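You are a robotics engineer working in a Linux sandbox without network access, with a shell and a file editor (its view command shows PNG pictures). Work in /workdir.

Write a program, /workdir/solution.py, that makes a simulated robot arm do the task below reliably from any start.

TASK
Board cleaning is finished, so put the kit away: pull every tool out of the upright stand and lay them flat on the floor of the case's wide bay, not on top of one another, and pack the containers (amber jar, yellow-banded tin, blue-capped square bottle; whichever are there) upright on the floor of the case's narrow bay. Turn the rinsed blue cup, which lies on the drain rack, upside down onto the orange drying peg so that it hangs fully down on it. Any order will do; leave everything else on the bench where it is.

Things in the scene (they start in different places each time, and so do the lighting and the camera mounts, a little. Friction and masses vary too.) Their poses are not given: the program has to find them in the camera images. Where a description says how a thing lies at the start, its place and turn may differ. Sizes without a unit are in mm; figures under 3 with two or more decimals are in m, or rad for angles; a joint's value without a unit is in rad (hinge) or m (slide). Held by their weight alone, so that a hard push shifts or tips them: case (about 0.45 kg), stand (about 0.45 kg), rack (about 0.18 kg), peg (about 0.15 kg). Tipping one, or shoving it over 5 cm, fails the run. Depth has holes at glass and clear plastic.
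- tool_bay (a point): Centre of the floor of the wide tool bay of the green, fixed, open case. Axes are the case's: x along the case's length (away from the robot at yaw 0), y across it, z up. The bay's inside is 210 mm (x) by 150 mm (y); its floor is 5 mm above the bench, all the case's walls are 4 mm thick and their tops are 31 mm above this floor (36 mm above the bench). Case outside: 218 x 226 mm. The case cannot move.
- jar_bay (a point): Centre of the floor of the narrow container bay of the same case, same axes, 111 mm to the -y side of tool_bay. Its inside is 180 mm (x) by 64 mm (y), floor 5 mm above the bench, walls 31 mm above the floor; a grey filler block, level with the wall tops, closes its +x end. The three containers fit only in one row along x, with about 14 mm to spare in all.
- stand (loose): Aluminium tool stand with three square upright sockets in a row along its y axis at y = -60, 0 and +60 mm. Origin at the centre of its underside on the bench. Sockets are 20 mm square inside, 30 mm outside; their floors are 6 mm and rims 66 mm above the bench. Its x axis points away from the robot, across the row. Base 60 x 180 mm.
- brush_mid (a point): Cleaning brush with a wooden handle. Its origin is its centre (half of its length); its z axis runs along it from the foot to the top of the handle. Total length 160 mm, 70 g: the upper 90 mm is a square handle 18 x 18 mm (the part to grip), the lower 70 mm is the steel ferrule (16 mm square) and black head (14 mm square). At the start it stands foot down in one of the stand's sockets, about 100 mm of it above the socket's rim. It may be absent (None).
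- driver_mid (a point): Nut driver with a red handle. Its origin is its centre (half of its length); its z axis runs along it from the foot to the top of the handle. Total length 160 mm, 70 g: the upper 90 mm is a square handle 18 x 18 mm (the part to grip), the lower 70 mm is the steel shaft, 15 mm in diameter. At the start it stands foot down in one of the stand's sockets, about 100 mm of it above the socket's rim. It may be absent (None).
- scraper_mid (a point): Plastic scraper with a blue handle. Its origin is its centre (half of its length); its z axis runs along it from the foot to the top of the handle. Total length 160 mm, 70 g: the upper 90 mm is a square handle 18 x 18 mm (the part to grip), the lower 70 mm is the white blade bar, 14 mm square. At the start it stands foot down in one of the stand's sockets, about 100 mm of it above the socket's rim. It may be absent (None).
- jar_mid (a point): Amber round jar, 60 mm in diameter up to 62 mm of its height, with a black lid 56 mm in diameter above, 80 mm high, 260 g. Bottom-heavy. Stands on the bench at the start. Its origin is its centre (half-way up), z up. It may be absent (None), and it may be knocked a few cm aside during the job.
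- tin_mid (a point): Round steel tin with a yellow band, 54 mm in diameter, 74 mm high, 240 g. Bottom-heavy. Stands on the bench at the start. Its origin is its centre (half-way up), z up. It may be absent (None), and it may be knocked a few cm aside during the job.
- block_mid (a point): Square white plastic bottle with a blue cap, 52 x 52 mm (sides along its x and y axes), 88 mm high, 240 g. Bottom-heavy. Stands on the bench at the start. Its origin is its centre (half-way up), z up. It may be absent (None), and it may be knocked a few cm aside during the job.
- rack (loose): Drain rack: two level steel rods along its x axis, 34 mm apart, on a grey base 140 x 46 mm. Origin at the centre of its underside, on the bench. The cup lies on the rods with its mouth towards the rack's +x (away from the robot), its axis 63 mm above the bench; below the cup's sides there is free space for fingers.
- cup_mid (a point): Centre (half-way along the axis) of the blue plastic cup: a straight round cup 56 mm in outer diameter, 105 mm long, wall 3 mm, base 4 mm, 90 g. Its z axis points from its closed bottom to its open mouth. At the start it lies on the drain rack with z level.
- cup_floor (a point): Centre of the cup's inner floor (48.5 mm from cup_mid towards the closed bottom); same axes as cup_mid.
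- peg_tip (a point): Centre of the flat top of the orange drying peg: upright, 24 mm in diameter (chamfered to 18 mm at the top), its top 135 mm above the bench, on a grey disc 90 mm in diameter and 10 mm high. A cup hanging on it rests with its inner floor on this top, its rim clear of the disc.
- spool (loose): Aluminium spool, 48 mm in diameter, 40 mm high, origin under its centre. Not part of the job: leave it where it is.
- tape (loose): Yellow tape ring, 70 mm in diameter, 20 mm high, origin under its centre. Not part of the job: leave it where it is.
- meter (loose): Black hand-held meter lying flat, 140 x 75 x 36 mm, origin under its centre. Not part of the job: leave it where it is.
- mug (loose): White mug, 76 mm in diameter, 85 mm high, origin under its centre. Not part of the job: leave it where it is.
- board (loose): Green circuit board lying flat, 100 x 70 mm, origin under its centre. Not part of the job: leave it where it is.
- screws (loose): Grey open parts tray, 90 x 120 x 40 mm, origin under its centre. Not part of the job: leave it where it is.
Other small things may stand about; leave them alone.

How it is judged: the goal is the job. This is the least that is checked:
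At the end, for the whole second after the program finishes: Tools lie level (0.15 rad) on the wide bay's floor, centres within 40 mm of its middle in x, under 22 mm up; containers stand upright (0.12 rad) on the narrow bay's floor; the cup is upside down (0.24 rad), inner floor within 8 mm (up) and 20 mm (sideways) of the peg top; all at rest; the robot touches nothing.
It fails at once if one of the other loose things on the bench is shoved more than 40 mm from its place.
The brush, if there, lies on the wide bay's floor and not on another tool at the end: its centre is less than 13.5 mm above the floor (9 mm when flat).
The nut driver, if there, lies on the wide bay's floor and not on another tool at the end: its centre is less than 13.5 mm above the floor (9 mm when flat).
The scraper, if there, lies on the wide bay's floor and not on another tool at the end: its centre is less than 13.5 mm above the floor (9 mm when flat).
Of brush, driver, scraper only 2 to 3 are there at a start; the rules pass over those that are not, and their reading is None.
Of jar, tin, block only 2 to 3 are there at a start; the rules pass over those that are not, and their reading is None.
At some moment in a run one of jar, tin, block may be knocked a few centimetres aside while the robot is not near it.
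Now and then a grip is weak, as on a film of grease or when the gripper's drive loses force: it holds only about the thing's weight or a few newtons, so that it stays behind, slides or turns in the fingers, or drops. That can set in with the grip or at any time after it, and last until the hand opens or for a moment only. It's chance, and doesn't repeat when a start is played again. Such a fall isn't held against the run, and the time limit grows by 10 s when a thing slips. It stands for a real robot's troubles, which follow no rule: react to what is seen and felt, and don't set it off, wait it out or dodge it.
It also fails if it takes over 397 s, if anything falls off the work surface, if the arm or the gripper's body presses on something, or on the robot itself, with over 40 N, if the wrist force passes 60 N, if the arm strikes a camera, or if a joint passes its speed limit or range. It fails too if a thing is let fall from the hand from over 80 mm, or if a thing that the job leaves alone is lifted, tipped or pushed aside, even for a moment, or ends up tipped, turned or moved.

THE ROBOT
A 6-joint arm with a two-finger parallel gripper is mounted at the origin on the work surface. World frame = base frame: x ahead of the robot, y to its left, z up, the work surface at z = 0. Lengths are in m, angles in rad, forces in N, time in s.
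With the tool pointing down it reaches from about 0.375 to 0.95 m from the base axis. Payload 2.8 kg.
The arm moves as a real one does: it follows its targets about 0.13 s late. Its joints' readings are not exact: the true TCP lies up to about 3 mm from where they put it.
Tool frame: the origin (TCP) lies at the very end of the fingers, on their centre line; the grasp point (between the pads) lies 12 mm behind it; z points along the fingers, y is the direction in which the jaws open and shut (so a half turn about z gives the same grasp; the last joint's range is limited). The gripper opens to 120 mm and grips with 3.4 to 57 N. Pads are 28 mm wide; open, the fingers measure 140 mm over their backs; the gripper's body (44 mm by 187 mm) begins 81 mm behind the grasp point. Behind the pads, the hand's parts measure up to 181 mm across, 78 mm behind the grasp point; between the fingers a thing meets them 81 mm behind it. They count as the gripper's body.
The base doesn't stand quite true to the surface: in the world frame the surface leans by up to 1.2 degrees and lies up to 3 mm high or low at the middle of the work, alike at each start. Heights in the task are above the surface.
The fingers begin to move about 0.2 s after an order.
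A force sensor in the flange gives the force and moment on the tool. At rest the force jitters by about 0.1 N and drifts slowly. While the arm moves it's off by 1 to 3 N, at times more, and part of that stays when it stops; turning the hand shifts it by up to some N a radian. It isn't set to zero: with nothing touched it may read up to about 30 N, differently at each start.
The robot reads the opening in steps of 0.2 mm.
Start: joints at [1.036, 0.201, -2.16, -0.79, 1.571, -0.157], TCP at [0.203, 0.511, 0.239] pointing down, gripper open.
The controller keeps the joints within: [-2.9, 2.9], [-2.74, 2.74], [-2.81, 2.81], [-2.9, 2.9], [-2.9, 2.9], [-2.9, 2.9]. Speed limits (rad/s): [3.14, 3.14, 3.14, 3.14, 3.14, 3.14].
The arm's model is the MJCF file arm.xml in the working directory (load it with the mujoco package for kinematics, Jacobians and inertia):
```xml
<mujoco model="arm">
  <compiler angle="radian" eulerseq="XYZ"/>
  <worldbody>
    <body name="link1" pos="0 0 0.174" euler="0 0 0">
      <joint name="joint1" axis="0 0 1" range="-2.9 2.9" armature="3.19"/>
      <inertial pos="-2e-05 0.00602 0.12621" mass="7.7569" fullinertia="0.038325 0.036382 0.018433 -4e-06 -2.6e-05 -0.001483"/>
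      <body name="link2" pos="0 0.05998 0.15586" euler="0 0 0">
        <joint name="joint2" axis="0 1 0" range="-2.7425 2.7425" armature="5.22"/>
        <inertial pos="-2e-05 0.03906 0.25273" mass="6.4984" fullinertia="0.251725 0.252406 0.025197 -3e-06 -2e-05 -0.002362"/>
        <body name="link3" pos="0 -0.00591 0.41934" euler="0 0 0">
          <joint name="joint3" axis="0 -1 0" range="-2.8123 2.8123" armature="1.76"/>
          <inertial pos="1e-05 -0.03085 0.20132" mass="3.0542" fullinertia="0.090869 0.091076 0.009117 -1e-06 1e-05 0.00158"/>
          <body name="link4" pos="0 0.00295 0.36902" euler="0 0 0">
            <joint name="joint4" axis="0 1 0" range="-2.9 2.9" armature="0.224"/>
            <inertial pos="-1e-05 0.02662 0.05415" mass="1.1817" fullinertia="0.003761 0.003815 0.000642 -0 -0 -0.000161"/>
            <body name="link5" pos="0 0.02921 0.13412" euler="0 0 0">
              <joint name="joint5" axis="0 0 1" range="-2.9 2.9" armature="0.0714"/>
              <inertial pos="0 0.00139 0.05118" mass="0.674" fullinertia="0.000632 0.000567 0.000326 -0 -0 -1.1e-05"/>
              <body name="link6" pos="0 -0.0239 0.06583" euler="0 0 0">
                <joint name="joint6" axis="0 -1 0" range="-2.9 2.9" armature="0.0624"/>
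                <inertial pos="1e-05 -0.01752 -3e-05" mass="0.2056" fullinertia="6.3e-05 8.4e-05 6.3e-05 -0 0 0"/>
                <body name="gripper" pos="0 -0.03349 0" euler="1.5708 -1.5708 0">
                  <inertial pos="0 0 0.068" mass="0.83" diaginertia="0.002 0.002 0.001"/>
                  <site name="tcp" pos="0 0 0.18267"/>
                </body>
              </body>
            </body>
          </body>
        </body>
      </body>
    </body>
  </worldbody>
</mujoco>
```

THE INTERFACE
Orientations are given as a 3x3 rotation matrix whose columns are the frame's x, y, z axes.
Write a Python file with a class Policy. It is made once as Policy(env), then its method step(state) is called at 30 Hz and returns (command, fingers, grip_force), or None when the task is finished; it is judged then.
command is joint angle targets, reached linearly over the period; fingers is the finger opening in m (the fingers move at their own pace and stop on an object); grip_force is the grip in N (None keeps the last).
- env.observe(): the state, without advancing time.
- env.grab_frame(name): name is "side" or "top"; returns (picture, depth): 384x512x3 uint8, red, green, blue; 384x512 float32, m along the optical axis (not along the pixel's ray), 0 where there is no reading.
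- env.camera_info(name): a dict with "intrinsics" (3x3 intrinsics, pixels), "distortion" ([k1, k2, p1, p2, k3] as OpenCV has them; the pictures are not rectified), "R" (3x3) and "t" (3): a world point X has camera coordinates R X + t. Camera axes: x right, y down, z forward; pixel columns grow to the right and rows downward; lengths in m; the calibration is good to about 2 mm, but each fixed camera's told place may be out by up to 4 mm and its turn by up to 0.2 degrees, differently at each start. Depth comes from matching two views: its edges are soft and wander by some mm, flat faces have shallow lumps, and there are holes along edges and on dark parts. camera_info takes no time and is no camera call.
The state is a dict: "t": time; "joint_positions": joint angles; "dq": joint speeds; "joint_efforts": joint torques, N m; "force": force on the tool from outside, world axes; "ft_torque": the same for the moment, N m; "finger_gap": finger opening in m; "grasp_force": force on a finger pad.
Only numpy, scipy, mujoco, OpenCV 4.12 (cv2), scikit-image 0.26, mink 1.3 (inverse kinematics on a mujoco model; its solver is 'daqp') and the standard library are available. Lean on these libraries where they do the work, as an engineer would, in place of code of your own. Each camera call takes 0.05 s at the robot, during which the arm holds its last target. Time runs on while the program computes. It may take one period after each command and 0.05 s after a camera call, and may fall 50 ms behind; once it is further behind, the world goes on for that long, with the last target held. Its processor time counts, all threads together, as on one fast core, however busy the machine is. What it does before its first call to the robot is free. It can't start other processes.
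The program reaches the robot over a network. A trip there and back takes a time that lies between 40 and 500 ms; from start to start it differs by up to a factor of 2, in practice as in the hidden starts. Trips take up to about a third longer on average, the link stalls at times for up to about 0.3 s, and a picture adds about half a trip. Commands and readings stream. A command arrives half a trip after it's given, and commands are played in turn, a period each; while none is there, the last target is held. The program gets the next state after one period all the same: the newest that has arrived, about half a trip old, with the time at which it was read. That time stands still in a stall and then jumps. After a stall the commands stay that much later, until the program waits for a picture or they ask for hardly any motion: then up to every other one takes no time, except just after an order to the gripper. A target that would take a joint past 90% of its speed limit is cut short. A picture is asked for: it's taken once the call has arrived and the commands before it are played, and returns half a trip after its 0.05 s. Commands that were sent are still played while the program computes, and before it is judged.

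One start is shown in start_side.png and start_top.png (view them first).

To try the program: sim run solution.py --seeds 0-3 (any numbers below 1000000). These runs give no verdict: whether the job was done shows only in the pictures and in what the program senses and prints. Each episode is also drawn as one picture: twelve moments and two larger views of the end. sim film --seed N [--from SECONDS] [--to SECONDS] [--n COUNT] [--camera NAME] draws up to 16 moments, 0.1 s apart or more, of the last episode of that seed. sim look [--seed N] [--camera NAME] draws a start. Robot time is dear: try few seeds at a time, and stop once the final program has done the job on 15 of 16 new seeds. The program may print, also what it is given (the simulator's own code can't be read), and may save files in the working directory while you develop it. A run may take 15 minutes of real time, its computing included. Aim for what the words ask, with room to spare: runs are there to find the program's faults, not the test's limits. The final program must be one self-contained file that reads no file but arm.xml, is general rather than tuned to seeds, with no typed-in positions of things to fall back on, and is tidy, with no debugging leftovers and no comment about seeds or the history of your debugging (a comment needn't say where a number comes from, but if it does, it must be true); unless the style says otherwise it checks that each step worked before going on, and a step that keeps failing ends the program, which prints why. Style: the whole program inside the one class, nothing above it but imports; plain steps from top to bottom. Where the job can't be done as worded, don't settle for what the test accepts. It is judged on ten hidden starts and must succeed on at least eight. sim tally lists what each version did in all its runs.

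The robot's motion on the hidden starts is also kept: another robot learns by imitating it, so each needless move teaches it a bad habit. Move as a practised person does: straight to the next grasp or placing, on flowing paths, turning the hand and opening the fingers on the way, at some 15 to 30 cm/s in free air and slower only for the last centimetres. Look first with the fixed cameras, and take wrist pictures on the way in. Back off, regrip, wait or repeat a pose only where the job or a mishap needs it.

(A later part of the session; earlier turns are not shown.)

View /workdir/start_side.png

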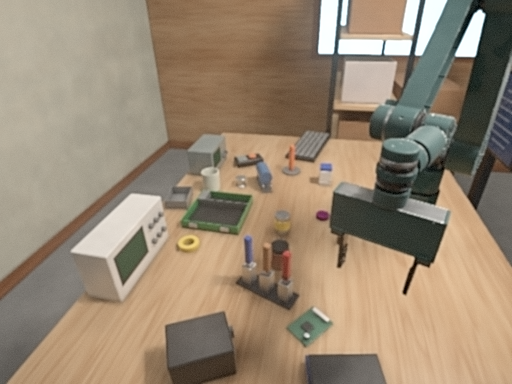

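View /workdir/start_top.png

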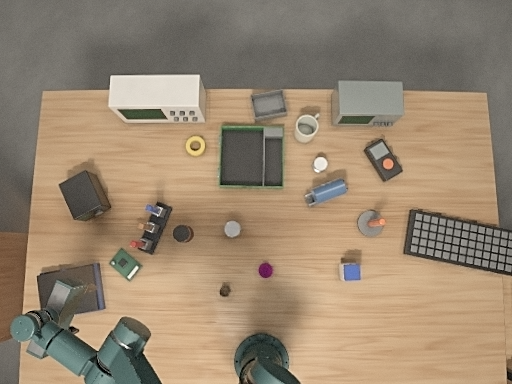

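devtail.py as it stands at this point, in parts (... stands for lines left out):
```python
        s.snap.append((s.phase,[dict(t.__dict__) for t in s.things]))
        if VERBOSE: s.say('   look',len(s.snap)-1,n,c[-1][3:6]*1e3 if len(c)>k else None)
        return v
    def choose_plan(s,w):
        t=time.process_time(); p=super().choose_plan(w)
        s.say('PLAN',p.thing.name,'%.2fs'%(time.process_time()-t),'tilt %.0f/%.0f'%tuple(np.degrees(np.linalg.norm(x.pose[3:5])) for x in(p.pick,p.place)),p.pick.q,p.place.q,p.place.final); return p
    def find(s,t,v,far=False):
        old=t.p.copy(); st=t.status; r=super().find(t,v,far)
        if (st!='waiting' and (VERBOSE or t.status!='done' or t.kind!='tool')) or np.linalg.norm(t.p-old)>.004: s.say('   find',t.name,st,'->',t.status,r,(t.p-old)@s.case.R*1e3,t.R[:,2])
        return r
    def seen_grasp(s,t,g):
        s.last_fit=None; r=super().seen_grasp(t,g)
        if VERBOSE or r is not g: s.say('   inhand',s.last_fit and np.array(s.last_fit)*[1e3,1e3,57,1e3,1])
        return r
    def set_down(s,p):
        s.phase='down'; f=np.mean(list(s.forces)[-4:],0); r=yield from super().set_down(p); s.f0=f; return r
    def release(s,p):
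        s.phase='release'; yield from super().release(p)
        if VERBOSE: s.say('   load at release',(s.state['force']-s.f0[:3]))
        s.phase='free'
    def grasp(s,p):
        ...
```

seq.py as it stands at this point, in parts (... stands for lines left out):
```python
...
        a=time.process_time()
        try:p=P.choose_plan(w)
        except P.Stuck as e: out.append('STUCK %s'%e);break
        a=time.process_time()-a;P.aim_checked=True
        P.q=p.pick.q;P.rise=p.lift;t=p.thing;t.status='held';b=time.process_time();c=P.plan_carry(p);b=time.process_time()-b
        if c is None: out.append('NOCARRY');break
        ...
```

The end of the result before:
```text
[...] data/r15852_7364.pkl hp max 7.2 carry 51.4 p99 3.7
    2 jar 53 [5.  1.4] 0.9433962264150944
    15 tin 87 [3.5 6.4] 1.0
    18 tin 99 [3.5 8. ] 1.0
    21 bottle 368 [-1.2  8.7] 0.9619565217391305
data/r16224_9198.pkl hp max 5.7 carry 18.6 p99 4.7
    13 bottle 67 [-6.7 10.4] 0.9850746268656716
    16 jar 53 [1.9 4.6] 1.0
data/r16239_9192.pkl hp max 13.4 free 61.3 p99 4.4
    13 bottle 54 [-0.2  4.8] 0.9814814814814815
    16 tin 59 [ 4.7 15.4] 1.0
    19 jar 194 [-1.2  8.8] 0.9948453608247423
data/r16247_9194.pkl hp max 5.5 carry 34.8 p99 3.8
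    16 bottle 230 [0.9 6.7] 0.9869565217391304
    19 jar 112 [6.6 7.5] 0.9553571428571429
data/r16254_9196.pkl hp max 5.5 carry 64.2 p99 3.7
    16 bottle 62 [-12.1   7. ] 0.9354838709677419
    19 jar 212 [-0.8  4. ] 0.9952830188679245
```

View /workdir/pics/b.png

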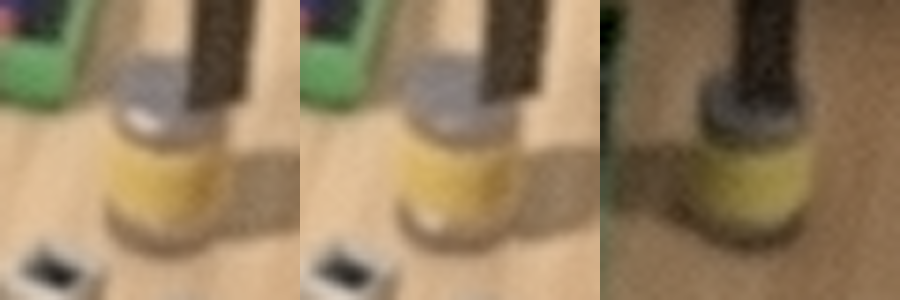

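```bash
cd /workdir; cat > w.py <<'E'
from rp import *
np.set_printoptions(precision=1)
P,d=replay('data/r16239_9192.pkl')
for i in range(2,22):goto(P,d,i)
for st,q,o,ph in d['log']:
    if 58.8<st['t']<62 and int(st['t']*30)%3==0:print(round(st['t'],2),ph,round(st['finger_gap'],4),round(st['grasp_force'],1),st['force'].round(1),st['ft_torque'].round(2),(P.hand_pose(st['joint_positions'])[:3]-P.case.p)@P.case.R*1e3)
E
python w.py
```

```text
58.83 carry 0.0594 16.0 [-2.4 -9.9 -6. ] [-0.2  0.  -0.2] [ -96.2 -101.   169.3]
58.92 carry 0.0594 16.0 [-3.4 -9.5 -5.9] [-0.1  0.1 -0.2] [ -93.3 -106.1  159.4]
59.0 carry 0.0594 16.0 [-3.5 -9.2 -6.4] [-0.1  0.  -0.1] [ -90.4 -107.5  147.7]
59.03 carry 0.0594 16.0 [-3.7 -9.6 -6.5] [-0.1  0.1 -0.2] [ -89.8 -107.6  142.3]
59.1 carry 0.0594 16.0 [-4.1 -9.4 -6.8] [-0.1  0.1 -0.2] [ -88.5 -108.   132.7]
59.13 carry 0.0594 16.0 [-3.4 -8.9 -5.9] [-0.1  0.1 -0.2] [ -87.7 -108.2  128.5]
59.23 carry 0.0594 16.0 [-4.2 -8.7 -6.4] [-0.1  0.1 -0.2] [ -86.5 -108.5  118.2]
59.42 carry 0.0594 16.0 [-3.5 -9.1 -6.2] [-0.1  0.1 -0.2] [ -81.5 -110.1  104.4]
59.5 carry 0.0594 16.0 [-4.5 -9.3 -5.9] [-0.1  0.2 -0.2] [ -80.8 -110.4  100.2]
59.53 carry 0.0594 16.0 [-4.5 -9.  -6.1] [-0.1  0.3 -0.1] [ -80.5 -110.6   98.5]
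59.61 down 0.0594 16.0 [-4.3 -8.6 -6.1] [-0.1  0.2 -0.2] [ -79.7 -110.7   95.8]
59.7 down 0.0594 16.0 [-4.4 -8.8 -5.9] [-0.1  0.2 -0.2] [ -78.9 -111.    93.6]
59.73 down 0.0594 16.0 [-4.8 -9.  -5.8] [-0.1  0.2 -0.2] [ -78.7 -111.    93. ]
59.8 down 0.0594 16.0 [-4.6 -9.1 -5.9] [-0.1  0.2 -0.1] [ -78.5 -111.1   92. ]
59.83 down 0.0594 16.0 [-4.5 -8.9 -6.3] [-0.1  0.2 -0.2] [ -78.4 -111.1   91.7]
59.9 down 0.0594 16.0 [-4.4 -9.  -6.3] [-0.1  0.2 -0.2] [ -78.3 -111.1   91.4]
59.93 down 0.0594 16.0 [-4.2 -9.  -5.9] [-0.1  0.2 -0.1] [ -78.2 -111.1   91.4]
60.0 down 0.0594 16.0 [-4.6 -8.9 -5.9] [-0.1  0.2 -0.1] [ -78.  -111.2   91.3]
60.03 down 0.0594 16.0 [-4.7 -9.2 -5.8] [-0.1  0.2 -0.2] [ -78.  -111.2   91.1]
60.1 down 0.0594 16.0 [-4.8 -9.3 -6.1] [-0.1  0.2 -0.2] [ -77.9 -111.4   90.2]
60.13 down 0.0594 16.0 [-5.  -9.2 -5.8] [-0.1  0.2 -0.2] [ -77.9 -111.4   89.6]
60.23 down 0.0594 16.0 [-4.9 -9.4 -6. ] [-0.1  0.3 -0.2] [ -77.9 -111.4   87.6]
60.33 down 0.0594 16.0 [-3.7 -7.9 -5.2] [ 0.2  0.2 -0.2] [ -77.3 -111.    85.1]
60.43 down 0.0594 16.0 [-4.3 -7.7 -6. ] [ 0.3  0.2 -0.2] [ -77.5 -110.8   81.1]
60.5 down 0.0594 16.0 [-4.3 -7.9 -5.9] [ 0.3  0.2 -0.2] [ -77.5 -110.8   78.7]
60.53 down 0.0594 16.0 [-5.  -7.6 -6. ] [ 0.3  0.2 -0.2] [ -77.5 -110.8   77.5]
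60.6 down 0.0594 16.0 [-4.9 -7.2 -5.2] [ 0.4  0.3 -0.2] [ -77.5 -110.8   75.2]
60.62 down 0.0594 16.0 [-4.5 -7.  -5.3] [ 0.4  0.3 -0.2] [ -77.5 -110.8   74.6]
60.73 down 0.0594 16.0 [-4.7 -6.6 -5. ] [ 0.5  0.3 -0.2] [ -77.5 -110.8   70.5]
60.8 down 0.0594 16.0 [-4.9 -6.8 -5.4] [ 0.6  0.3 -0.2] [ -77.5 -110.8   68.5]
60.83 down 0.0594 16.0 [-4.2 -6.4 -4.7] [ 0.5  0.2 -0.2] [ -77.5 -111.    67.5]
60.92 down 0.0594 16.0 [-4.  -6.2 -4.4] [ 0.5  0.2 -0.1] [ -77.4 -111.1   64.9]
61.0 down 0.0594 16.0 [-3.9 -6.5 -5. ] [ 0.6  0.1 -0.1] [ -77.7 -111.    61.7]
61.03 down 0.0594 16.0 [-4.  -6.4 -5.6] [ 0.5  0.1 -0.1] [ -77.9 -111.    60.4]
61.11 release 0.0594 16.0 [-4.1 -6.4 -5.4] [ 0.5  0.1 -0.2] [ -78.1 -110.9   57.9]
61.2 release 0.0594 16.0 [-6.4 -5.4 -0.2] [ 0.6  0.6 -0.2] [ -77.7 -111.    56.4]
61.23 release 0.0594 16.0 [-7.7 -5.2  5.4] [ 0.6  0.9 -0.2] [ -77.2 -111.2   56.3]
61.7 free 0.0716 0.0 [-3.9 -9.8 -3.2] [-0.1  0.1 -0.2] [ -77.4 -112.8   54.3]
61.73 free 0.0718 0.0 [-3.7 -9.5 -4. ] [-0.1  0.1 -0.2] [ -77.7 -112.7   53.9]
61.83 free 0.072 0.0 [-2.9 -9.2 -3. ] [-0.1  0.  -0.2] [ -77.3 -112.8   54.4]
61.92 free 0.072 0.0 [-3.7 -8.4 -3.4] [-0.   0.1 -0.2] [ -77.5 -112.1   54.1]
```

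```bash
cd /workdir; export OMP_NUM_THREADS=1; python - <<'E'
exec(open('ed.py').read())
between("    def job(self):","    # ------------------------------------------------------------------ moving",'''    def job(self):
        self.survey()
        while not all(thing.status == "done" for thing in self.things):
            lost, waiting, placed = (self.having(status) for status in ("lost", "waiting", "placed"))
            if lost:
                yield from self.search(lost[0])
            elif waiting:
                yield from self.put_away(self.choose_plan(waiting))
            else:
                yield from self.inspect(placed[0])
        print("Everything is put away.")

    def having(self, *statuses, kind=None):
        return [t for t in self.things if t.status in statuses and kind in (None, t.kind)]

    def note(self, thing, what):
        print(f"{self.state['t']:.1f} s, {thing.name}: {what}")

    def mishap(self, thing, what):
        self.note(thing, what)
        thing.status = "lost"
        return False

    def put_away(self, plan):
        thing = plan.thing
        thing.tries += 1
        if thing.tries > self.TRIES:
            raise self.Stuck(f"the {thing.name} is not in its place after {self.TRIES} tries")
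        for stage in (self.reach, self.grasp, self.carry, self.set_down, self.release):
            if not (yield from stage(plan)):
                return

    def reach(self, plan):
        """Brings the open fingers round the thing, with a last look on the way where one is due."""
        thing, path = plan.thing, plan.path
        if plan.last_look:
            if not (yield from self.follow(path, plan.opening)):
                return self.mishap(thing, "bumped into something on the way to it")
            yield from self.wait(3)
            view = self.look(plan.last_look)
            if plan.last_look == "side" and self.was_knocked(thing, view):
                return self.mishap(thing, "has been knocked aside")
            path = self.straight(plan.pick.pose, 0.15)
        arrived = yield from self.follow(path, plan.opening)
        self.rise = self.rise_to_clear(thing)
        return arrived or self.mishap(thing, "the fingers met something")

    def grasp(self, plan):
        """Closes the fingers, looks round meanwhile, and checks the grip."""
        thing = plan.thing
        thing.status = "held"
        packed = self.having("placed", "done", kind="container")
        for attempt in range(3):
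            self.opening, self.grip = 0.0, self.GRIP[thing.kind]
            yield from self.wait(4)
            if attempt == 0:
                self.review(self.look("top"))
            firm = 0
            for _ in range(45):
                yield
                firm += self.state["grasp_force"] > 2
                if firm > 3 or not self.holds(thing):
                    break
            gap, force = self.state["finger_gap"], self.state["grasp_force"]
            if abs(gap - 2 * thing.half[1]) > 0.008:
                yield from self.open_fingers(plan.opening)
                return self.mishap(thing, f"is not between the fingers (gap {gap * 1000:.0f} mm)")
            if thing.kind == "container" and any(t.status in ("waiting", "lost") for t in packed):
                yield from self.open_fingers(plan.opening)
                thing.status = "waiting"
                return False
            if force > 0.75 * self.grip:
                break
            self.note(thing, f"weak grip ({force:.0f} N), gripping again")
            yield from self.open_fingers(gap + 0.01)
        else:
            return self.mishap(thing, "the grip stays weak")
        if self.floor_at(thing.p):          # it may have disturbed the tools in the case
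            for tool in self.having("done", kind="tool"):
                tool.status = "placed"
        self.rise = plan.lift
        return True

    def carry(self, plan):
        """Takes the thing to just above its place and checks how it sits in the fingers."""
        thing = plan.thing
        for _ in range(4):
            path = self.plan_carry(plan)
            if path is None:
                raise self.Stuck(f"there is no way to put the {thing.name} down")
            arrived = yield from self.follow(path, held=thing)
            if not self.still_held(plan):
                return False
            if not arrived:
                self.note(thing, "bumped into something while carried")
                self.rise = 0.03
                plan.park = plan.park or thing.kind == "container"
            if thing.kind != "container":
                yield from self.wait(3)
                grasp = self.seen_grasp(thing, plan.grasp)
                if grasp is not plan.grasp:
                    self.note(thing, "has shifted in the fingers")
                    plan.grasp, arrived = grasp, False
            if arrived:
                break
        return True

    def set_down(self, plan):
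        """Lowers the thing until it is down or meets something. A container that lands on a wall
        is moved off it, away from where the wrist's moment shows the contact to be."""
        thing, goal = plan.thing, plan.place.pose.copy()
        into_bay = thing.kind == "container" and not plan.park
        for _ in range(5):
            unloaded = np.mean(list(self.forces)[-4:], axis=0)
            arrived = yield from self.follow(self.straight(goal, 0.03 if into_bay else 0.09),
                                             held=thing, unloaded=unloaded)
            if not self.still_held(plan):
                return False
            if arrived:
                return True
            touched_at = self.hand_pose(self.state["joint_positions"])[2]
            yield from self.wait(14)
            push = np.mean(list(self.forces)[-3:], axis=0) - unloaded
            self.q = np.array(self.state["joint_positions"])
            if not into_bay or touched_at - goal[2] < self.WALL_TOP - self.FLOOR - 0.008:
                return True
            self.note(thing, "has landed on the edge of the bay")
            here = self.hand_pose(self.q)
            moment = push[3:] + np.cross((self.SENSOR_BACK + here[2] - self.WALL_TOP) * self.UP, push[:3])
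            contact = np.array([-moment[1], moment[0]])
            goal[:2] -= 0.002 * contact / np.linalg.norm(contact)
            goal[2] = max(here[2] - self.WALL_TOP + self.FLOOR, self.WALL_TOP + 0.004)
            yield from self.follow(self.straight(here + [0, 0, 0.004, 0, 0, 0], 0.03))
            yield from self.follow(self.straight(np.r_[goal[:2], here[2] + 0.004, goal[3:]], 0.03))
            yield from self.wait(8)
        self.note(thing, "does not go in, so it is put aside for a new try")
        plan.park, self.rise = True, 0.03
        return (yield from self.carry(plan)) and (yield from self.set_down(plan))

    def release(self, plan):
        thing = plan.thing
        self.opening = 2 * thing.half[1] + 0.012
        self.rise = self.rise_to_clear(thing)
        thing.status = "lost" if plan.park else "placed"
        yield from self.wait(5)
        self.review(self.look("top"))
        return True

    def inspect(self, thing):
        """Takes the hand off what it has put away, and checks it."""
        yield from self.step_aside(thing.p, thing.half[2] + 0.03)
        self.review(self.look("top"))
        if thing.status == "placed":
            thing.status = "lost"

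    def search(self, thing):
        """Moves the arm out of the top camera's way, and finds the thing once it lies still."""
        radii = [0.12, 0.2, 0.3]
        for _ in range(12):
            yield from self.step_aside(thing.p, radii[0])
            view = self.look("top")
            self.review(view)
            before = thing.p.copy()
            if not self.find(thing, view, 0.6):
                radii.pop(0)
                if not radii:
                    raise self.Stuck(f"the {thing.name} is nowhere to be seen")
                continue
            may_roll = thing.round and abs(thing.R[2, 2]) < 0.7
            if self.in_sight(thing, view) and not (may_roll and np.linalg.norm(thing.p - before) > 0.005):
                break
        if thing.kind == "cup":
            self.find_mouth(thing, [view, self.look("side")])
            self.follow_peg(view)
        self.judge(thing)

    def review(self, view):
        """Follows knocked containers and checks what has been put away, as far as the view shows."""
        for thing in self.having("waiting", "done", kind="container") + self.having("placed"):
            if not self.in_sight(thing, view):
                continue
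            if not self.find(thing, view, 0.12):
                self.mishap(thing, "is not where it was")
                continue
            if thing.kind == "cup":
                self.find_mouth(thing, [view])
            self.judge(thing)

    def judge(self, thing):
        """Marks a thing that has just been seen as done or as waiting."""
        was_down = thing.status in ("placed", "done")
        thing.status = "done" if self.in_place(thing) else "waiting"
        while self.having("waiting", "held", "lost", kind="container") and self.bay_room()[1] < -0.004:
            min(self.having("placed", "done", kind="container"), key=self.bay_x).status = "waiting"
        if was_down and thing.status == "waiting":
            self.note(thing, "is not well placed")

    def in_place(self, thing):
        x, y, z = (thing.p - self.case.p) @ self.case.R
        upness = thing.R[2, 2]
        if thing.kind == "tool":
            sideways = abs(thing.R[:, 2] @ self.case.R[:, 1]) * thing.half[2]
            to_come = [t for t in self.having("waiting", "held", "lost", kind="tool") if t is not thing]
            return (abs(x) < 0.033 and abs(y) + sideways < 0.076 and z < self.FLOOR + 0.011 and abs(upness) < 0.08
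                    and len(self.free_lanes(self.having("placed", "done", kind="tool") + [thing])) >= len(to_come))
        if thing.kind == "cup":
            return (np.linalg.norm((thing.p - self.peg.p)[:2]) < 0.02 and upness < -0.97
                    and abs(z - self.CUP_HANGS_AT) < 0.008)
        return (abs(y - self.BAY_Y) < 0.012 and self.BAY_X[0] < x < self.BAY_X[1]
                and upness > 0.993 and z - thing.half[2] < self.FLOOR + 0.008)

''')
between("    def move_with_hand","    def step_aside",'''    def still_held(self, plan):
        """Notes where the hand has taken the thing, or about where it has lost it."""
        thing, held = plan.thing, self.holds(plan.thing)
        p, R = self.frame(self.hand_pose(self.q if held else self.lost_at))
        thing.p, thing.R = p + R @ plan.grasp.p, R @ plan.grasp.R
        if not held:
            self.rise = 0.03
        return held or self.mishap(thing, "has slipped out of the fingers")

    def follow(self, path, opening=None, held=None, unloaded=None):
        """Plays a path. Returns False if a contact or a lost grip has cut it short."""
        self.rise = 0.0
        for i, q in enumerate(path.joints):
            self.q = q
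            if opening is not None and i >= path.clear_from:
                self.opening = opening
            yield
            self.lost_at = np.array(self.state["joint_positions"])
            if held is not None and not self.holds(held):
                ticks = np.arange(len(path.joints))
                braking = np.minimum(i + np.cumsum(np.linspace(0.9, 0.0, 10)), ticks[-1])
                for self.q in PchipInterpolator(ticks, path.joints)(braking):
                    yield
                return False
            if unloaded is not None and self.forces[-1][2] - unloaded[2] > 7:
                return False
            if np.linalg.norm((self.forces[-1] - self.forces[0])[:3]) > 14:
                self.q = np.array(self.state["joint_positions"])
                if unloaded is None:
                    yield from self.wait(20)
                    self.rise = 0.03
                return False
        return True

''')
rep('''                if distance > 0.2:
                    pose[3:] = 0, 0, np.arctan2(pose[1], pose[0])
''','''                if distance > 0.2:
                    pose[3:] = 0, 0, here[5] + np.arctan2(pose[1], pose[0]) - np.arctan2(here[1], here[0])
''')
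rep('''                    yield from self.follow(path)
                    self.rise = 0.0
''','''                    yield from self.follow(path)
''')
rep("for distance in (0.0, 0.06, 0.12, 0.18, 0.25, 0.35, 0.5):","for distance in (0.04, 0.08, 0.13, 0.18, 0.25, 0.35, 0.5):")
between("    def choose_plan","    def turns_of",'''    def choose_plan(self, waiting):
        """Takes the nearest thing whose turn it is and that can be reached. What lies wrongly in
        the case comes first. The jar has the least room, so it waits until the camera has seen the
        hand over the bay with another container."""
        here = self.hand_pose(self.q)[:3]
        bay_empty = not self.having("placed", "done", kind="container")

        def rank(thing):
            in_case = self.floor_at(thing.p) > 0
            return (not in_case, -self.bay_x(thing) * in_case, ["tool", "cup", "container"].index(thing.kind),
                    thing.tries == 0, thing.name == "jar" and bay_empty, np.linalg.norm(thing.p - here))

        for last_resort in (False, True):
            for thing, spare in itertools.product(sorted(waiting, key=rank), (0.032, 0.014)):
                upright = thing.R[2, 2] > 0.7
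                must_turn = {"tool": False, "cup": upright, "container": not upright}[thing.kind]
                plan = self.plan(thing, 2 * thing.half[1] + spare, park=must_turn or last_resort)
                if plan is not None:
                    return plan
        raise self.Stuck("there is no free grasp for the " + ", ".join(t.name for t in waiting))

    def plan(self, thing, opening, park):
        """Finds the grasp and the placing that take the least joint motion and touch nothing.
        To park a thing is to put it on the bench, the right way up for a new grasp."""
        world, others = self.obstacles(), self.obstacles(without=thing)
        targets = self.parking(thing) if park else self.targets(thing)
        options = []
        for grasp in self.grasps(thing):
            picks = self.stations(self.turns_of(thing), grasp, opening, world)
            places = picks and self.stations(targets, grasp, 2 * thing.half[1] + 0.012, others)
            for pick, place in itertools.product(picks, places):
                cost = self.effort(self.q, pick.q) + self.effort(pick.q, place.q) + pick.cost + place.cost + grasp.cost
                options.append((cost, grasp, pick, place))

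        # The first grasp waits for the camera to check the hand; a container may have been knocked.
        last_look = ("top" if not any(t.tries for t in self.things) else
                     "side" if thing.kind == "container" and thing.tries == 0 else None)
        lift = 0.11 if thing.kind == "tool" and thing.R[2, 2] > 0.7 else 0.04
        paths = {}
        for _, grasp, pick, place in sorted(options, key=lambda option: option[0])[:16]:
            if id(pick) not in paths:
                back = -self.frame(pick.pose)[1][:, 2]
                short, lead_in = (0.055, 0.002) if last_look else (0.0, 0.045)
                paths[id(pick)] = self.route(self.q, self.rise, pick.pose + np.r_[short * back, 0, 0, 0],
                                             lead_in * back, opening, world)
            plan = Record(thing=thing, grasp=grasp, pick=pick, place=place, path=paths[id(pick)],
                          opening=opening, lift=lift, park=park, last_look=last_look)
            if plan.path and self.carry_route(plan, pick.q, lift, place, others):
                return plan
        return None

    def plan_carry(self, plan):
        """Plans the carry with what is known now. If the thing sits badly in the fingers it may be
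        let go a little higher, be parked, or at worst be put on the bench just as it is held."""
        thing, others = plan.thing, self.obstacles(without=plan.thing)

        def choices():
            if not plan.park:
                for higher in (0.0, 0.005, 0.012):
                    yield [(p + higher * self.UP, R) for p, R in self.targets(thing)]
                plan.park = True
            yield self.parking(thing)
            R = self.frame(self.hand_pose(self.q))[1] @ plan.grasp.R
            height = self.top_of(self.Solid(np.zeros(3), R, thing.half, thing.round))
            for higher in (0.001, 0.012, 0.03):
                yield [(np.r_[self.free_spot(thing), height + higher], R)]

        for targets in choices():
            places = self.stations(targets, plan.grasp, 2 * thing.half[1] + 0.012, others)
            for plan.place in sorted(places, key=lambda s: self.effort(self.q, s.q) + s.cost)[:6]:
                path = self.carry_route(plan, self.q, self.rise, plan.place, others)
                if path is not None:
                    return path
        return None

    def carry_route(self, plan, q, rise, place, world):
        """The path to where the slow setting down begins."""
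        thing = plan.thing
        above, lead_in = 0.045, 0.01 * self.UP
        if thing.kind == "cup" and not plan.park:
            above = 2 * thing.half[2] + 0.012
        elif thing.kind == "container" and not plan.park:       # slants in towards its neighbour
            above = self.WALL_TOP - self.FLOOR + 0.006
            lead_in = 0.065 * self.UP - (0.012 + 2 * max(0, 0.004 - self.bay_room()[1])) * self.case.R[:, 0]
        cargo = self.surface(thing.half, thing.round, 0.012) @ plan.grasp.R.T + plan.grasp.p
        goal = place.pose + np.r_[0, 0, above, 0, 0, 0]
        return self.route(q, rise, goal, lead_in, 2 * thing.half[1], world, cargo)

    def grasps(self, thing):
        """Ways to hold the thing, the best first, each as its pose in the hand; the jaws shut along
        its y axis. A way is the angle between the fingers and its axis, and the place on that axis."""
        upness = thing.R[2, 2]
        if thing.kind == "tool" and upness > 0.7:
            ways = [(slant, 0.005) for slant in (115, 125, 135)]
        elif thing.kind == "tool":
            ways = [(90, along) for along in (0, 0.03, -0.03, 0.055, -0.055)] + [(120, 0), (60, 0)]
        elif thing.kind == "cup":
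            slants = (135, 120) if upness > 0.7 else (0, 30) if upness < -0.7 else (57, 69, 45, 78)
            ways = [(slant, -0.006) for slant in slants]
        else:
            ways = [(180, 0.02)] if upness > 0.7 else [(slant, 0.012) for slant in (135, 120, 150)]
        for order, (degrees, along) in enumerate(ways):
            slant, depth = np.radians(degrees), 0.012
            if thing.kind == "tool":    # the pads' corners stay 3 mm above the lying tool's underside
                depth = (0.006 - 0.014 * abs(np.cos(slant))) / np.sin(slant)
            for sign in (1, -1) if degrees % 180 else (1,):
                R = Rotation.from_rotvec([0, sign * slant, 0]).as_matrix()
                yield Record(p=-along * R[:, 2] - depth * self.UP, R=R, cost=0.35 * order)

''')
between("    def targets(self","    def free_spot",'''    def targets(self, thing):
        """The poses in which the thing is put away."""
        along, across = self.case.R[:, 0], self.case.R[:, 1]
        if thing.kind == "tool":
            lanes = self.free_lanes([t for t in self.having("placed", "done", "waiting") if t is not thing])
            return [pose for p in lanes for way in (1, -1) for pose in self.spins(p, self.axes(way * along, across), 2)]
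        if thing.kind == "cup":
            return self.spins(np.r_[self.peg.p[:2], self.CUP_HANGS_AT + 0.001], self.DOWN, 12)
        # Containers go in from the far end. They can nudge each other but not the end walls,
        # so the walls get the larger share of the spare length.
        end, spare = self.bay_room()
        to_come = len(self.having("waiting", "held", "lost", kind="container"))
        gap = spare / (to_come + 2) if end < self.BAY_X[1] else 2 * spare / (to_come + 3)
        x = end - min(gap, spare - 0.003) - thing.half[0]
        return self.spins(self.case.p + self.case.R @ [x, self.BAY_Y, self.FLOOR + thing.half[2]], self.case.R, 2)

    def free_lanes(self, things):
        """The centres of those of the wide bay's three lanes that the things leave free."""
        lanes = [self.case.p + self.case.R @ [0, y, self.FLOOR + 0.0095] for y in (-0.042, 0, 0.042)]
        length = np.outer(np.linspace(-0.08, 0.08, 9), self.case.R[:, 0])
        return [p for p in lanes if all(self.distance(t, p + length).min() > 0.023 for t in things)]

    def bay_x(self, thing):
        return (thing.p - self.case.p) @ self.case.R[:, 0]

    def bay_room(self):
        """Where the narrow bay's free stretch ends, and by how much it exceeds what is to come."""
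        end = min([self.BAY_X[1]] + [self.bay_x(t) - t.half[0] for t in self.having("placed", "done", kind="container")])
        needed = sum(2 * t.half[0] for t in self.having("waiting", "held", "lost", kind="container"))
        return end, end - self.BAY_X[0] - needed

    def parking(self, thing):
        """Poses on the bench from which the thing can be taken well: a container stands, the rest lie."""
        spot = self.free_spot(thing)
        if thing.kind == "container":
            return self.spins(np.r_[spot, thing.half[2] + 0.001], np.eye(3), 8)
        return [pose for _, R in self.spins(spot, np.eye(3), 8)
                for pose in self.spins(np.r_[spot, thing.half[0] + 0.001], self.axes(R[:, 0], R[:, 1]), 2)]

''')
rep("    PEG_TOP = 0.135\n","    PEG_TOP, CUP_HANGS_AT = 0.135, 0.0865\n")
rep("        self.aim_checked = False        # whether the top camera has had a good look at the hand\n","        self.lost_at = self.q           # the joints when the grip was last checked\n")
rep("TRIES = 5","TRIES = 6")
between("    def in_sight","    def edge(",'''    def in_sight(self, thing, view):
        return not np.any(view.robot & self.silhouette(view, [thing], 0))

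''')
rep('''        view.height = np.where(depth > 0, view.points[..., 2], 0)
''','''        view.height = np.where(depth > 0, view.points[..., 2], 0)
        self.mark_robot(view)
''')
between("    def free_of_robot","        x, y = view.points",'''    def mark_robot(self, view):
        """Marks the pixels on and next to the robot, and those of whatever else stands on the bench."""
''')
rep("        return mask & (cv2.dilate(robot.astype(np.uint8), np.ones((7, 7), np.uint8)) == 0)\n","        view.robot = cv2.dilate(robot.astype(np.uint8), np.ones((7, 7), np.uint8)) > 0\n        view.standing = mask & ~view.robot\n")
rep("        standing = self.free_of_robot(view)\n","")
rep("(view, standing)","(view)");rep("view, standing):","view):");rep(" standing & "," view.standing & ");rep("[standing & ","[view.standing & ")
rep('''        sockets = [self.Solid(base.p + base.R @ [0, y, 0.03], base.R, (0.015, 0.015, 0.033)) for y in (-0.06, 0, 0.06)]
        self.fixtures += [base] + sockets
        for number, top in enumerate(tops, 1):
            socket = min(sockets, key=lambda s: np.linalg.norm(s.p[:2] - top))
            self.things.append(self.Solid(np.r_[socket.p[:2], 0.086], base.R, self.TOOL, False, f"tool {number}", "tool"))
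''','''        self.sockets = [self.Solid(base.p + base.R @ [0, y, 0.03], base.R, (0.015, 0.015, 0.033))
                        for y in (-0.06, 0, 0.06)]
        self.fixtures += [base] + self.sockets
        for number, top in enumerate(tops, 1):
            self.things.append(self.Solid(*self.in_socket(top), self.TOOL, False, f"tool {number}", "tool"))

    def in_socket(self, near):
        """The pose of a tool that stands in the nearest socket."""
        socket = min(self.sockets, key=lambda s: np.linalg.norm(s.p[:2] - near))
        return np.r_[socket.p[:2], 0.006 + self.TOOL[2]], socket.R
''')
between("        disc = self.Solid(","    def find_cup",'''        centre = tips[0].points[:, :2].mean(axis=0)
        self.disc = self.Solid(np.r_[centre, 0.005], np.eye(3), (0.045, 0.045, 0.005), True)
        self.peg = self.Solid(np.r_[centre, self.PEG_TOP / 2], np.eye(3), (0.012, 0.012, self.PEG_TOP / 2), True)
        self.fixtures += [self.disc, self.peg]
        self.follow_peg(view)

    def follow_peg(self, view):
        """Places the peg exactly, by the rim of its disc."""
        if self.in_sight(self.disc, view):
            self.settle_on_edges(view, self.disc, lambda s: self.outline(view, self.corners(s), self.ON_WOOD),
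                                 turn=False, reach=0.012)
            self.peg.p[:2] = self.disc.p[:2]

''')
rep('packed = [self.lid_of(t) for t in self.things if t is not thing and t.status in ("placed", "done")]','packed = [self.lid_of(t) for t in self.having("placed", "done", kind="container") if t is not thing]')
between("    def still_there","    def unexplained",'''    def was_knocked(self, thing, view):
        """Checks from the side whether a standing container's top is still where it was seen."""
        level = (abs(view.height - self.top_of(thing)) < 0.005) & ~view.robot
        away = np.linalg.norm(view.points[self.unexplained(thing, view, level), :2] - thing.p[:2], axis=1)
        there, beside = np.sum(away < 0.034), np.sum((away > 0.038) & (away < 0.13))
        return thing.R[2, 2] > 0.99 and beside > 6 + 0.3 * there

    def find(self, thing, view, within):
        """Finds a thing within some distance of where it was, however it lies."""
        return (thing.kind == "container" and self.find_upright(thing, view, within)
                or self.find_by_shape(thing, view, within))

''')
between("    def find_lying","    def seen_grasp",'''    def find_by_shape(self, thing, view, within):
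        """Fits the thing's shape to the patches that nothing else accounts for."""
        mask = view.standing
        if thing.name == "jar":         # its glass gives no depth: take amber holes to be 50 mm up
            amber = (view.depth == 0) & (view.image[..., 0] > 1.3 * view.image[..., 2]) & ~view.robot
            rays = view.camera.rays[ndimage.binary_opening(amber, np.ones((3, 3)), output=amber)]
            view = Record(**{**vars(view), "points": view.points.copy()})
            view.points[amber] = view.eye + rays * ((0.05 - view.eye[2]) / rays[:, 2:])
            mask = mask | amber
        near = np.linalg.norm(view.points[..., :2] - thing.p[:2].astype(np.float32), axis=2) < within
        mask = ndimage.binary_opening(self.unexplained(thing, view, mask & near), np.ones((3, 3)))
        fits = []
        for blob in sorted(self.blobs(view, mask, 20), key=lambda b: -len(b.points))[:3]:
            if thing.kind == "tool" and blob.top > 0.15:
                p, R = self.in_socket(blob.centre)
                if np.linalg.norm(blob.points[blob.points[:, 2] > 0.14, :2].mean(axis=0) - p[:2]) < 0.02:
                    thing.p, thing.R = p, R
                    return True
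            points = blob.points[::1 + len(blob.points) // 200]
            flat = self.yawed(blob.yaw)
            for R in (flat, self.axes(flat[:, 0], flat[:, 1]), self.axes(flat[:, 1], flat[:, 0])):
                height = abs(R[2]) @ thing.half
                if blob.top > 2 * height - 0.012:
                    start = self.Solid(np.r_[blob.centre, blob.top - height], R, thing.half, thing.round)
                    solid, misfit = self.fit_solid(start, points, np.eye(6))
                    if misfit < 0.005:
                        fits.append((len(blob.points) * (0.006 - misfit), solid))
        if not fits:
            return False
        self.adopt_fit(thing, max(fits, key=lambda fit: fit[0])[1], view)
        return True

    def adopt_fit(self, thing, solid, view):
        """Takes over a fitted pose: square to the floor if it is nearly so, and the right way round."""
        p, axis = solid.p, solid.R[:, 2] * np.sign(solid.R[:, 2] @ thing.R[:, 2])
        if abs(axis[2]) > 0.7:
            axis = axis * (np.sign(axis[2]) if thing.kind != "cup" else 1)
            thing.p, thing.R = p, self.axes(axis, solid.R[:, 1])
            return
        rests_at = self.floor_at(p) + thing.half[0]
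        if abs(axis[2]) < 0.06 + 0.1 * (thing.kind != "tool") and p[2] < rests_at + 0.002 + 0.006 * thing.round:
            p[2], axis = rests_at, axis * [1, 1, 0]
        if thing.kind == "container":   # the top end is the bluer one
            ends = p + thing.half[0] * self.UP + np.outer([0.8, -0.8], thing.half[2] * axis)
            u, v = np.rint(self.project(view, ends)).astype(int).T
            blueness = view.image[v, u, 2] / (view.image[v, u, 0] + 1)
            axis = axis if blueness[0] > blueness[1] else -axis
        thing.p, thing.R = p, self.axes(axis, np.cross(self.UP, axis))

    def mouth_is_reversed(self, cup, views):
        """Whether the cameras see into the end that is taken for the bottom, or not into the mouth."""
        vote = 0.0
        for view, end in itertools.product(views, (1, -1)):
            centre = cup.p + end * cup.half[2] * cup.R[:, 2]
            facing = end * cup.R[:, 2] @ (view.eye - centre) / np.linalg.norm(view.eye - centre)
            beyond = self.depth_beyond(view, centre + self.surface((0.01, 0.01, 0), True, 0.005) @ cup.R.T)
            beyond = beyond[beyond > -0.015]
            if facing > 0.4 and len(beyond) > 20:
                vote += end * facing * np.clip(np.median(beyond) / 0.015 - 1, -1, 1)
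        return vote < -0.15

    def find_mouth(self, cup, views):
        if self.mouth_is_reversed(cup, views):
            cup.R = cup.R @ self.DOWN

''')
rep('''        points = []
        for name in ("side", "top")[:1 + (thing.kind == "cup")]:
            view = self.look(name)
''','''        points, views = [], [self.look(name) for name in (("side", "top") if thing.kind == "cup" else ("side",))]
        for view in views:
''')
between("        sideways, _, lengthways","        return Record(p=best.p",'''        if thing.kind == "cup" and self.mouth_is_reversed(self.Solid(p + R @ best.p, R @ best.R, thing.half), views[1:]):
            return Record(p=best.p, R=best.R @ np.diag([-1, 1, -1]))
        sideways, _, lengthways = abs((best.p - grasp.p) @ grasp.R)
        swing = thing.half[2] * np.linalg.norm(best.R[:, 2] - grasp.R[:, 2])
        if sideways + swing < (0.009 if thing.kind == "cup" else 0.02) and lengthways < 0.014:
            return grasp
''')
save()
s=open('devtail.py').read()
rep(",p.place.final)",",'PARK'*p.park)");rep("def find(s,t,v,far=False)","def find(s,t,v,far)")
rep("if (st!='waiting' and (VERBOSE or t.status!='done' or t.kind!='tool')) or np.linalg.norm(t.p-old)>.004: s.say('   find',t.name,st,'->',t.status,r,(t.p-old)@s.case.R*1e3,t.R[:,2])","if st=='lost' or (st=='placed' and (VERBOSE or t.kind!='tool')) or np.linalg.norm(t.p-old)>.008: s.say('   find',len(s.snap)-1,t.name,st,r,'d',(t.p-old)@s.case.R*1e3,'p',t.p*1e3,'axis',t.R[:,2]*100)")
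rep("s.last_fit=None; r=","r=");rep("if VERBOSE or r is not g: s.say('   inhand',s.last_fit and np.array(s.last_fit)*[1e3,1e3,57,1e3,1])","if r is not g: s.say('   inhand',len(s.snap)-1,(r.p-g.p)@g.R*1e3,r.R[:,2]@g.R*100)")
rep("yield from super().release(p)\n        if VERBOSE: s.say('   load at release',(s.state['force']-s.f0[:3]))\n        s.phase='free'","yield from super().release(p)\n        s.phase='free'; return True")
rep("s.say('PLAN',p.thing.name,'%.2fs'%(time.process_time()-t),","(VERBOSE or p.thing.tries or time.process_time()-t>.5) and s.say('PLAN',p.thing.name,'%.2fs'%(time.process_time()-t),")
open('devtail.py','w').write(s)
E
sed -i 's/;P.aim_checked=True/;p.thing.tries+=1/' seq.py; python seq.py 0 3 6 11
cat > f1.py <<'E'

Dev=Policy
class Policy(Dev):
    """Fault injection: drop each first-try thing at some share of its carry; aim the jar off-centre."""
    rng=np.random.default_rng()
    def follow(s,path,opening=None,held=None,unloaded=None):
        g=super().follow(path,opening,held,unloaded)
        at=None
        if held is not None and unloaded is None and held.tries==1 and s.rng.random()<PDROP[held.kind]:
            at=int(s.rng.uniform(.1,.9)*len(path.joints))
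        i=0
        while True:
            try: next(g)
            except StopIteration as e: s.opening=0 if at is not None else s.opening; return e.value
            i+=1
            if i==at: s.opening=2*held.half[1]+.006; s.say('INJECT drop',held.name,'%.2f'%(at/len(path.joints)))
            if at is not None and i==at+8: s.opening=0
            yield
    def targets(s,t):
        r=super().targets(t)
        if t.name=='jar' and t.tries==1: r=[(p+JOFF*s.case.R[:,1],R) for p,R in r]
        return r
PDROP={'tool':.5,'cup':1,'container':.4}
JOFF=np.random.default_rng().choice([-.005,.005])
E
sh mk.sh 0 f1.py; time sim run dev.py --seeds 4-7
```

```text
0 tool 55/35[0.32 0.14|3.7 3.8] tool 55/35[0.24 0.08|3.1 3.6] cup 33/57[0.37 0.09|2.7 3.5] bott 0/0[0.11 0.05|4.2 2.8] jar 0/0[0.13 0.05|2.7 2.9]
3 tool 55/35[0.31 0.14|2.6 4.5] tool 55/35[0.16 0.06|3.3 3.8] tool 45/45[0.17 0.06|3.0 3.8] cup 33/57[0.28 0.08|3.1 3.4] tin 0/0[0.14 0.05|3.8 3.3] jar 0/0[0.12 0.04|2.5 2.6] bott 0/0[0.13 0.08|3.6 3.8]
6 tool 65/25[0.28 0.15|2.7 4.6] tool 55/35[0.18 0.06|3.0 3.8] tool 65/25[0.17 0.06|3.0 3.9] cup 33/57[0.24 0.07|2.9 3.6] bott 0/0[0.16 0.13|3.1 4.0] jar 0/0[0.09 0.03|3.5 3.6] tin 0/0[0.08 0.03|3.7 3.9]
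11 tool 55/35[0.12 0.06|2.9 3.9] tool 55/35[0.20 0.08|3.7 4.1] tool 55/35[0.18 0.06|3.8 4.3] cup 33/57[0.29 0.08|3.0 3.3] jar 0/0[0.47 0.07|5.5 3.6] bott 0/0[0.09 0.06|2.8 3.1]
seed 4: ran (76.21 s, 1.82 s of it while the program computed)
  peaks (forces smoothed over 0.04 s; joint_speed as a share of its limit): {'wrist_N': 4.11, 'joint_speed': 0.5}
  printed:
    Found: tool 1, tool 2, tool 3, tin, bottle, cup
      8.4 INJECT drop tool 3 0.79
    9.4 s, tool 3: has slipped out of the fingers
     11.5    find 4 tool 3 lost True d [   2.8 -103.9  -59.4] p [ 592.  -101.7   14. ] axis [-99.7   7.4   0. ]
     16.1 INJECT drop tool 1 0.32
    17.2 s, tool 1: has slipped out of the fingers
     18.9    find 6 tool 1 lost True d [  23.1  112.5 -182.6] p [554.1 319.9   9. ] axis [-22.1  97.5   0. ]
     18.9 PLAN tool 1 0.28s tilt 0/0 [ 0.4  0.9 -1.9 -1.2  1.6  1.8] [-0.1  0.8 -2.2 -1.4  1.6 -0. ] 
     33.0 INJECT drop tool 2 0.30
    34.1 s, tool 2: has slipped out of the fingers
     35.8    find 11 tool 2 lost True d [  -4.7   98.7 -180.3] p [476.  312.3  12. ] axis [-55.9 -82.9   1. ]
     35.8 PLAN tool 2 0.17s tilt 1/0 [ 0.5  0.8 -2.  -1.3  1.6  2.6] [-0.2  0.8 -2.2 -1.5  1.6 -0.1] 
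     49.2 INJECT drop cup 0.14
    50.3 s, cup: has slipped out of the fingers
     52.2    find 16 cup lost True d [ 104.9   56.2 -117.4] p [ 631.7 -252.4   28. ] axis [ 31.1 -95.   -0. ]
     52.6    find 17 cup lost True d [-0.8  0.2  0. ] p [ 630.9 -252.1   28. ] axis [ 29.1 -95.7  -0. ]
     58.4 INJECT drop tin 0.49
    59.6 s, tin: has slipped out of the fingers
     61.9    find 21 tin lost True d [-15.3   1.2 -89.2] p [ 572.9 -148.8   42. ] axis [  0.   0. 100.]
    Stopped: there is no free grasp for the cup
     74.7 END [('tool 1', 'done'), ('tool 2', 'done'), ('tool 3', 'done'), ('tin', 'done'), ('bottle', 'placed'), ('cup', 'waiting')]
    /workdir/data/r16737_15967.pkl
seed 5: ran (31.99 s, 1.58 s of it while the program computed)
  peaks (forces smoothed over 0.04 s; joint_speed as a share of its limit): {'wrist_N': 1.85, 'joint_speed': 0.54}
  printed:
    Found: tool 1, tool 2, tin, bottle, cup
     28.3 INJECT drop cup 0.84
     29.8    inhand 11 [10.4  0.  34.9] [-26.1   0.   96.5]
    29.8 s, cup: has shifted in the fingers
    Stopped: there is no way to put the cup down
     29.8 END [('tool 1', 'done'), ('tool 2', 'done'), ('tin', 'waiting'), ('bottle', 'waiting'), ('cup', 'held')]
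    /workdir/data/r16649_15966.pkl
seed 6: ran (88.88 s, 2.07 s of it while the program computed)
  peaks (forces smoothed over 0.04 s; joint_speed as a share of its limit): {'wrist_N': 8.61, 'joint_speed': 0.54}
  printed:
    Found: tool 1, tool 2, tool 3, jar, tin, bottle, cup
     18.4 INJECT drop tool 1 0.40
    19.7 s, tool 1: has slipped out of the fingers
     21.5    find 7 tool 1 lost True d [  58.2   14.7 -161.7] p [695.  145.8   9. ] axis [ 81.2 -58.3   0. ]
     21.5 PLAN tool 1 0.11s tilt 0/0 [ 0.1  1.  -1.7 -1.   1.6  0.7] [-0.2  0.9 -1.7 -1.1  1.6 -0.2] 
     29.2    find 10 jar waiting True d [12.7 58.7  0. ] p [419.4 313.   40. ] axis [  0.   0. 100.]
     45.4 INJECT drop cup 0.56
    46.8 s, cup: has slipped out of the fingers
     49.0    find 15 cup lost True d [ 146.5   30.3 -200.3] p [ 560.1 -225.    28. ] axis [ 68.3 -73.   -0. ]
     50.5    find 16 cup lost True d [-0.9  0.1  0. ] p [ 559.2 -224.9   28. ] axis [ 70.2 -71.3   0. ]
     68.5    find 22 bottle placed True d [-3.9  1.   0. ] p [ 723.4 -162.6   49. ] axis [  0.   0. 100.]
     81.0    find 25 jar placed True d [-0.7 -2.5  0. ] p [ 665.3 -159.4   45. ] axis [  0.   0. 100.]
    Stopped: there is no free grasp for the cup
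     87.3 END [('tool 1', 'done'), ('tool 2', 'done'), ('tool 3', 'done'), ('jar', 'done'), ('tin', 'placed'), ('bottle', 'done'), ('cup', 'waiting')]
    /workdir/data/r16757_15970.pkl
seed 7: ran (47.75 s, 2.47 s of it while the program computed)
  peaks (forces smoothed over 0.04 s; joint_speed as a share of its limit): {'wrist_N': 2.16, 'joint_speed': 0.54}
  printed:
    Found: tool 1, tool 2, tool 3, jar, tin, bottle, cup
      6.2 INJECT drop tool 3 0.13
    7.3 s, tool 3: has slipped out of the fingers
      9.3    find 4 tool 3 lost True d [  -0.7   -0.5 -134.4] p [481.6 327.3  86. ] axis [  0.   0. 100.]
      9.3 PLAN tool 3 0.30s tilt 55/35 [ 0.8  1.1 -2.2 -2.   0.7 -2. ] [-0.1  1.2 -2.1 -2.3  1.6 -0.1] 
     22.3    find 8 tool 3 placed True d [ 8.7 -3.2 -0.5] p [665.2   2.6  14. ] axis [-100.     2.5    0. ]
     34.8 INJECT drop tool 2 0.75
    35.9 s, tool 2: has slipped out of the fingers
     37.9    find 12 tin waiting True d [-48.5 -27.2   0. ] p [298.5 244.   37. ] axis [  0.   0. 100.]
     37.9    find 12 tool 2 lost True d [ -2.9 -15.1 -62.6] p [652.9 -45.3  14. ] axis [-97.9  20.4   0. ]
     43.9 INJECT drop cup 0.77
     45.5    inhand 15 [ 6.3  0.  39.8] [-10.9   0.   99.4]
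    45.5 s, cup: has shifted in the fingers
    Stopped: there is no way to put the cup down
     45.5 END [('tool 1', 'done'), ('tool 2', 'done'), ('tool 3', 'done'), ('jar', 'waiting'), ('tin', 'waiting'), ('bottle', 'waiting'), ('cup', 'held')]
    /workdir/data/r16686_15965.pkl
seed 4 drawn, picture: /workdir/pics/film_22_4.png
seed 5 drawn, picture: /workdir/pics/film_22_5.png
seed 6 drawn, picture: /workdir/pics/film_22_6.png
seed 7 drawn, picture: /workdir/pics/film_22_7.png
4 run

real	2m58.096s
user	0m0.057s
sys	0m0.008s
```

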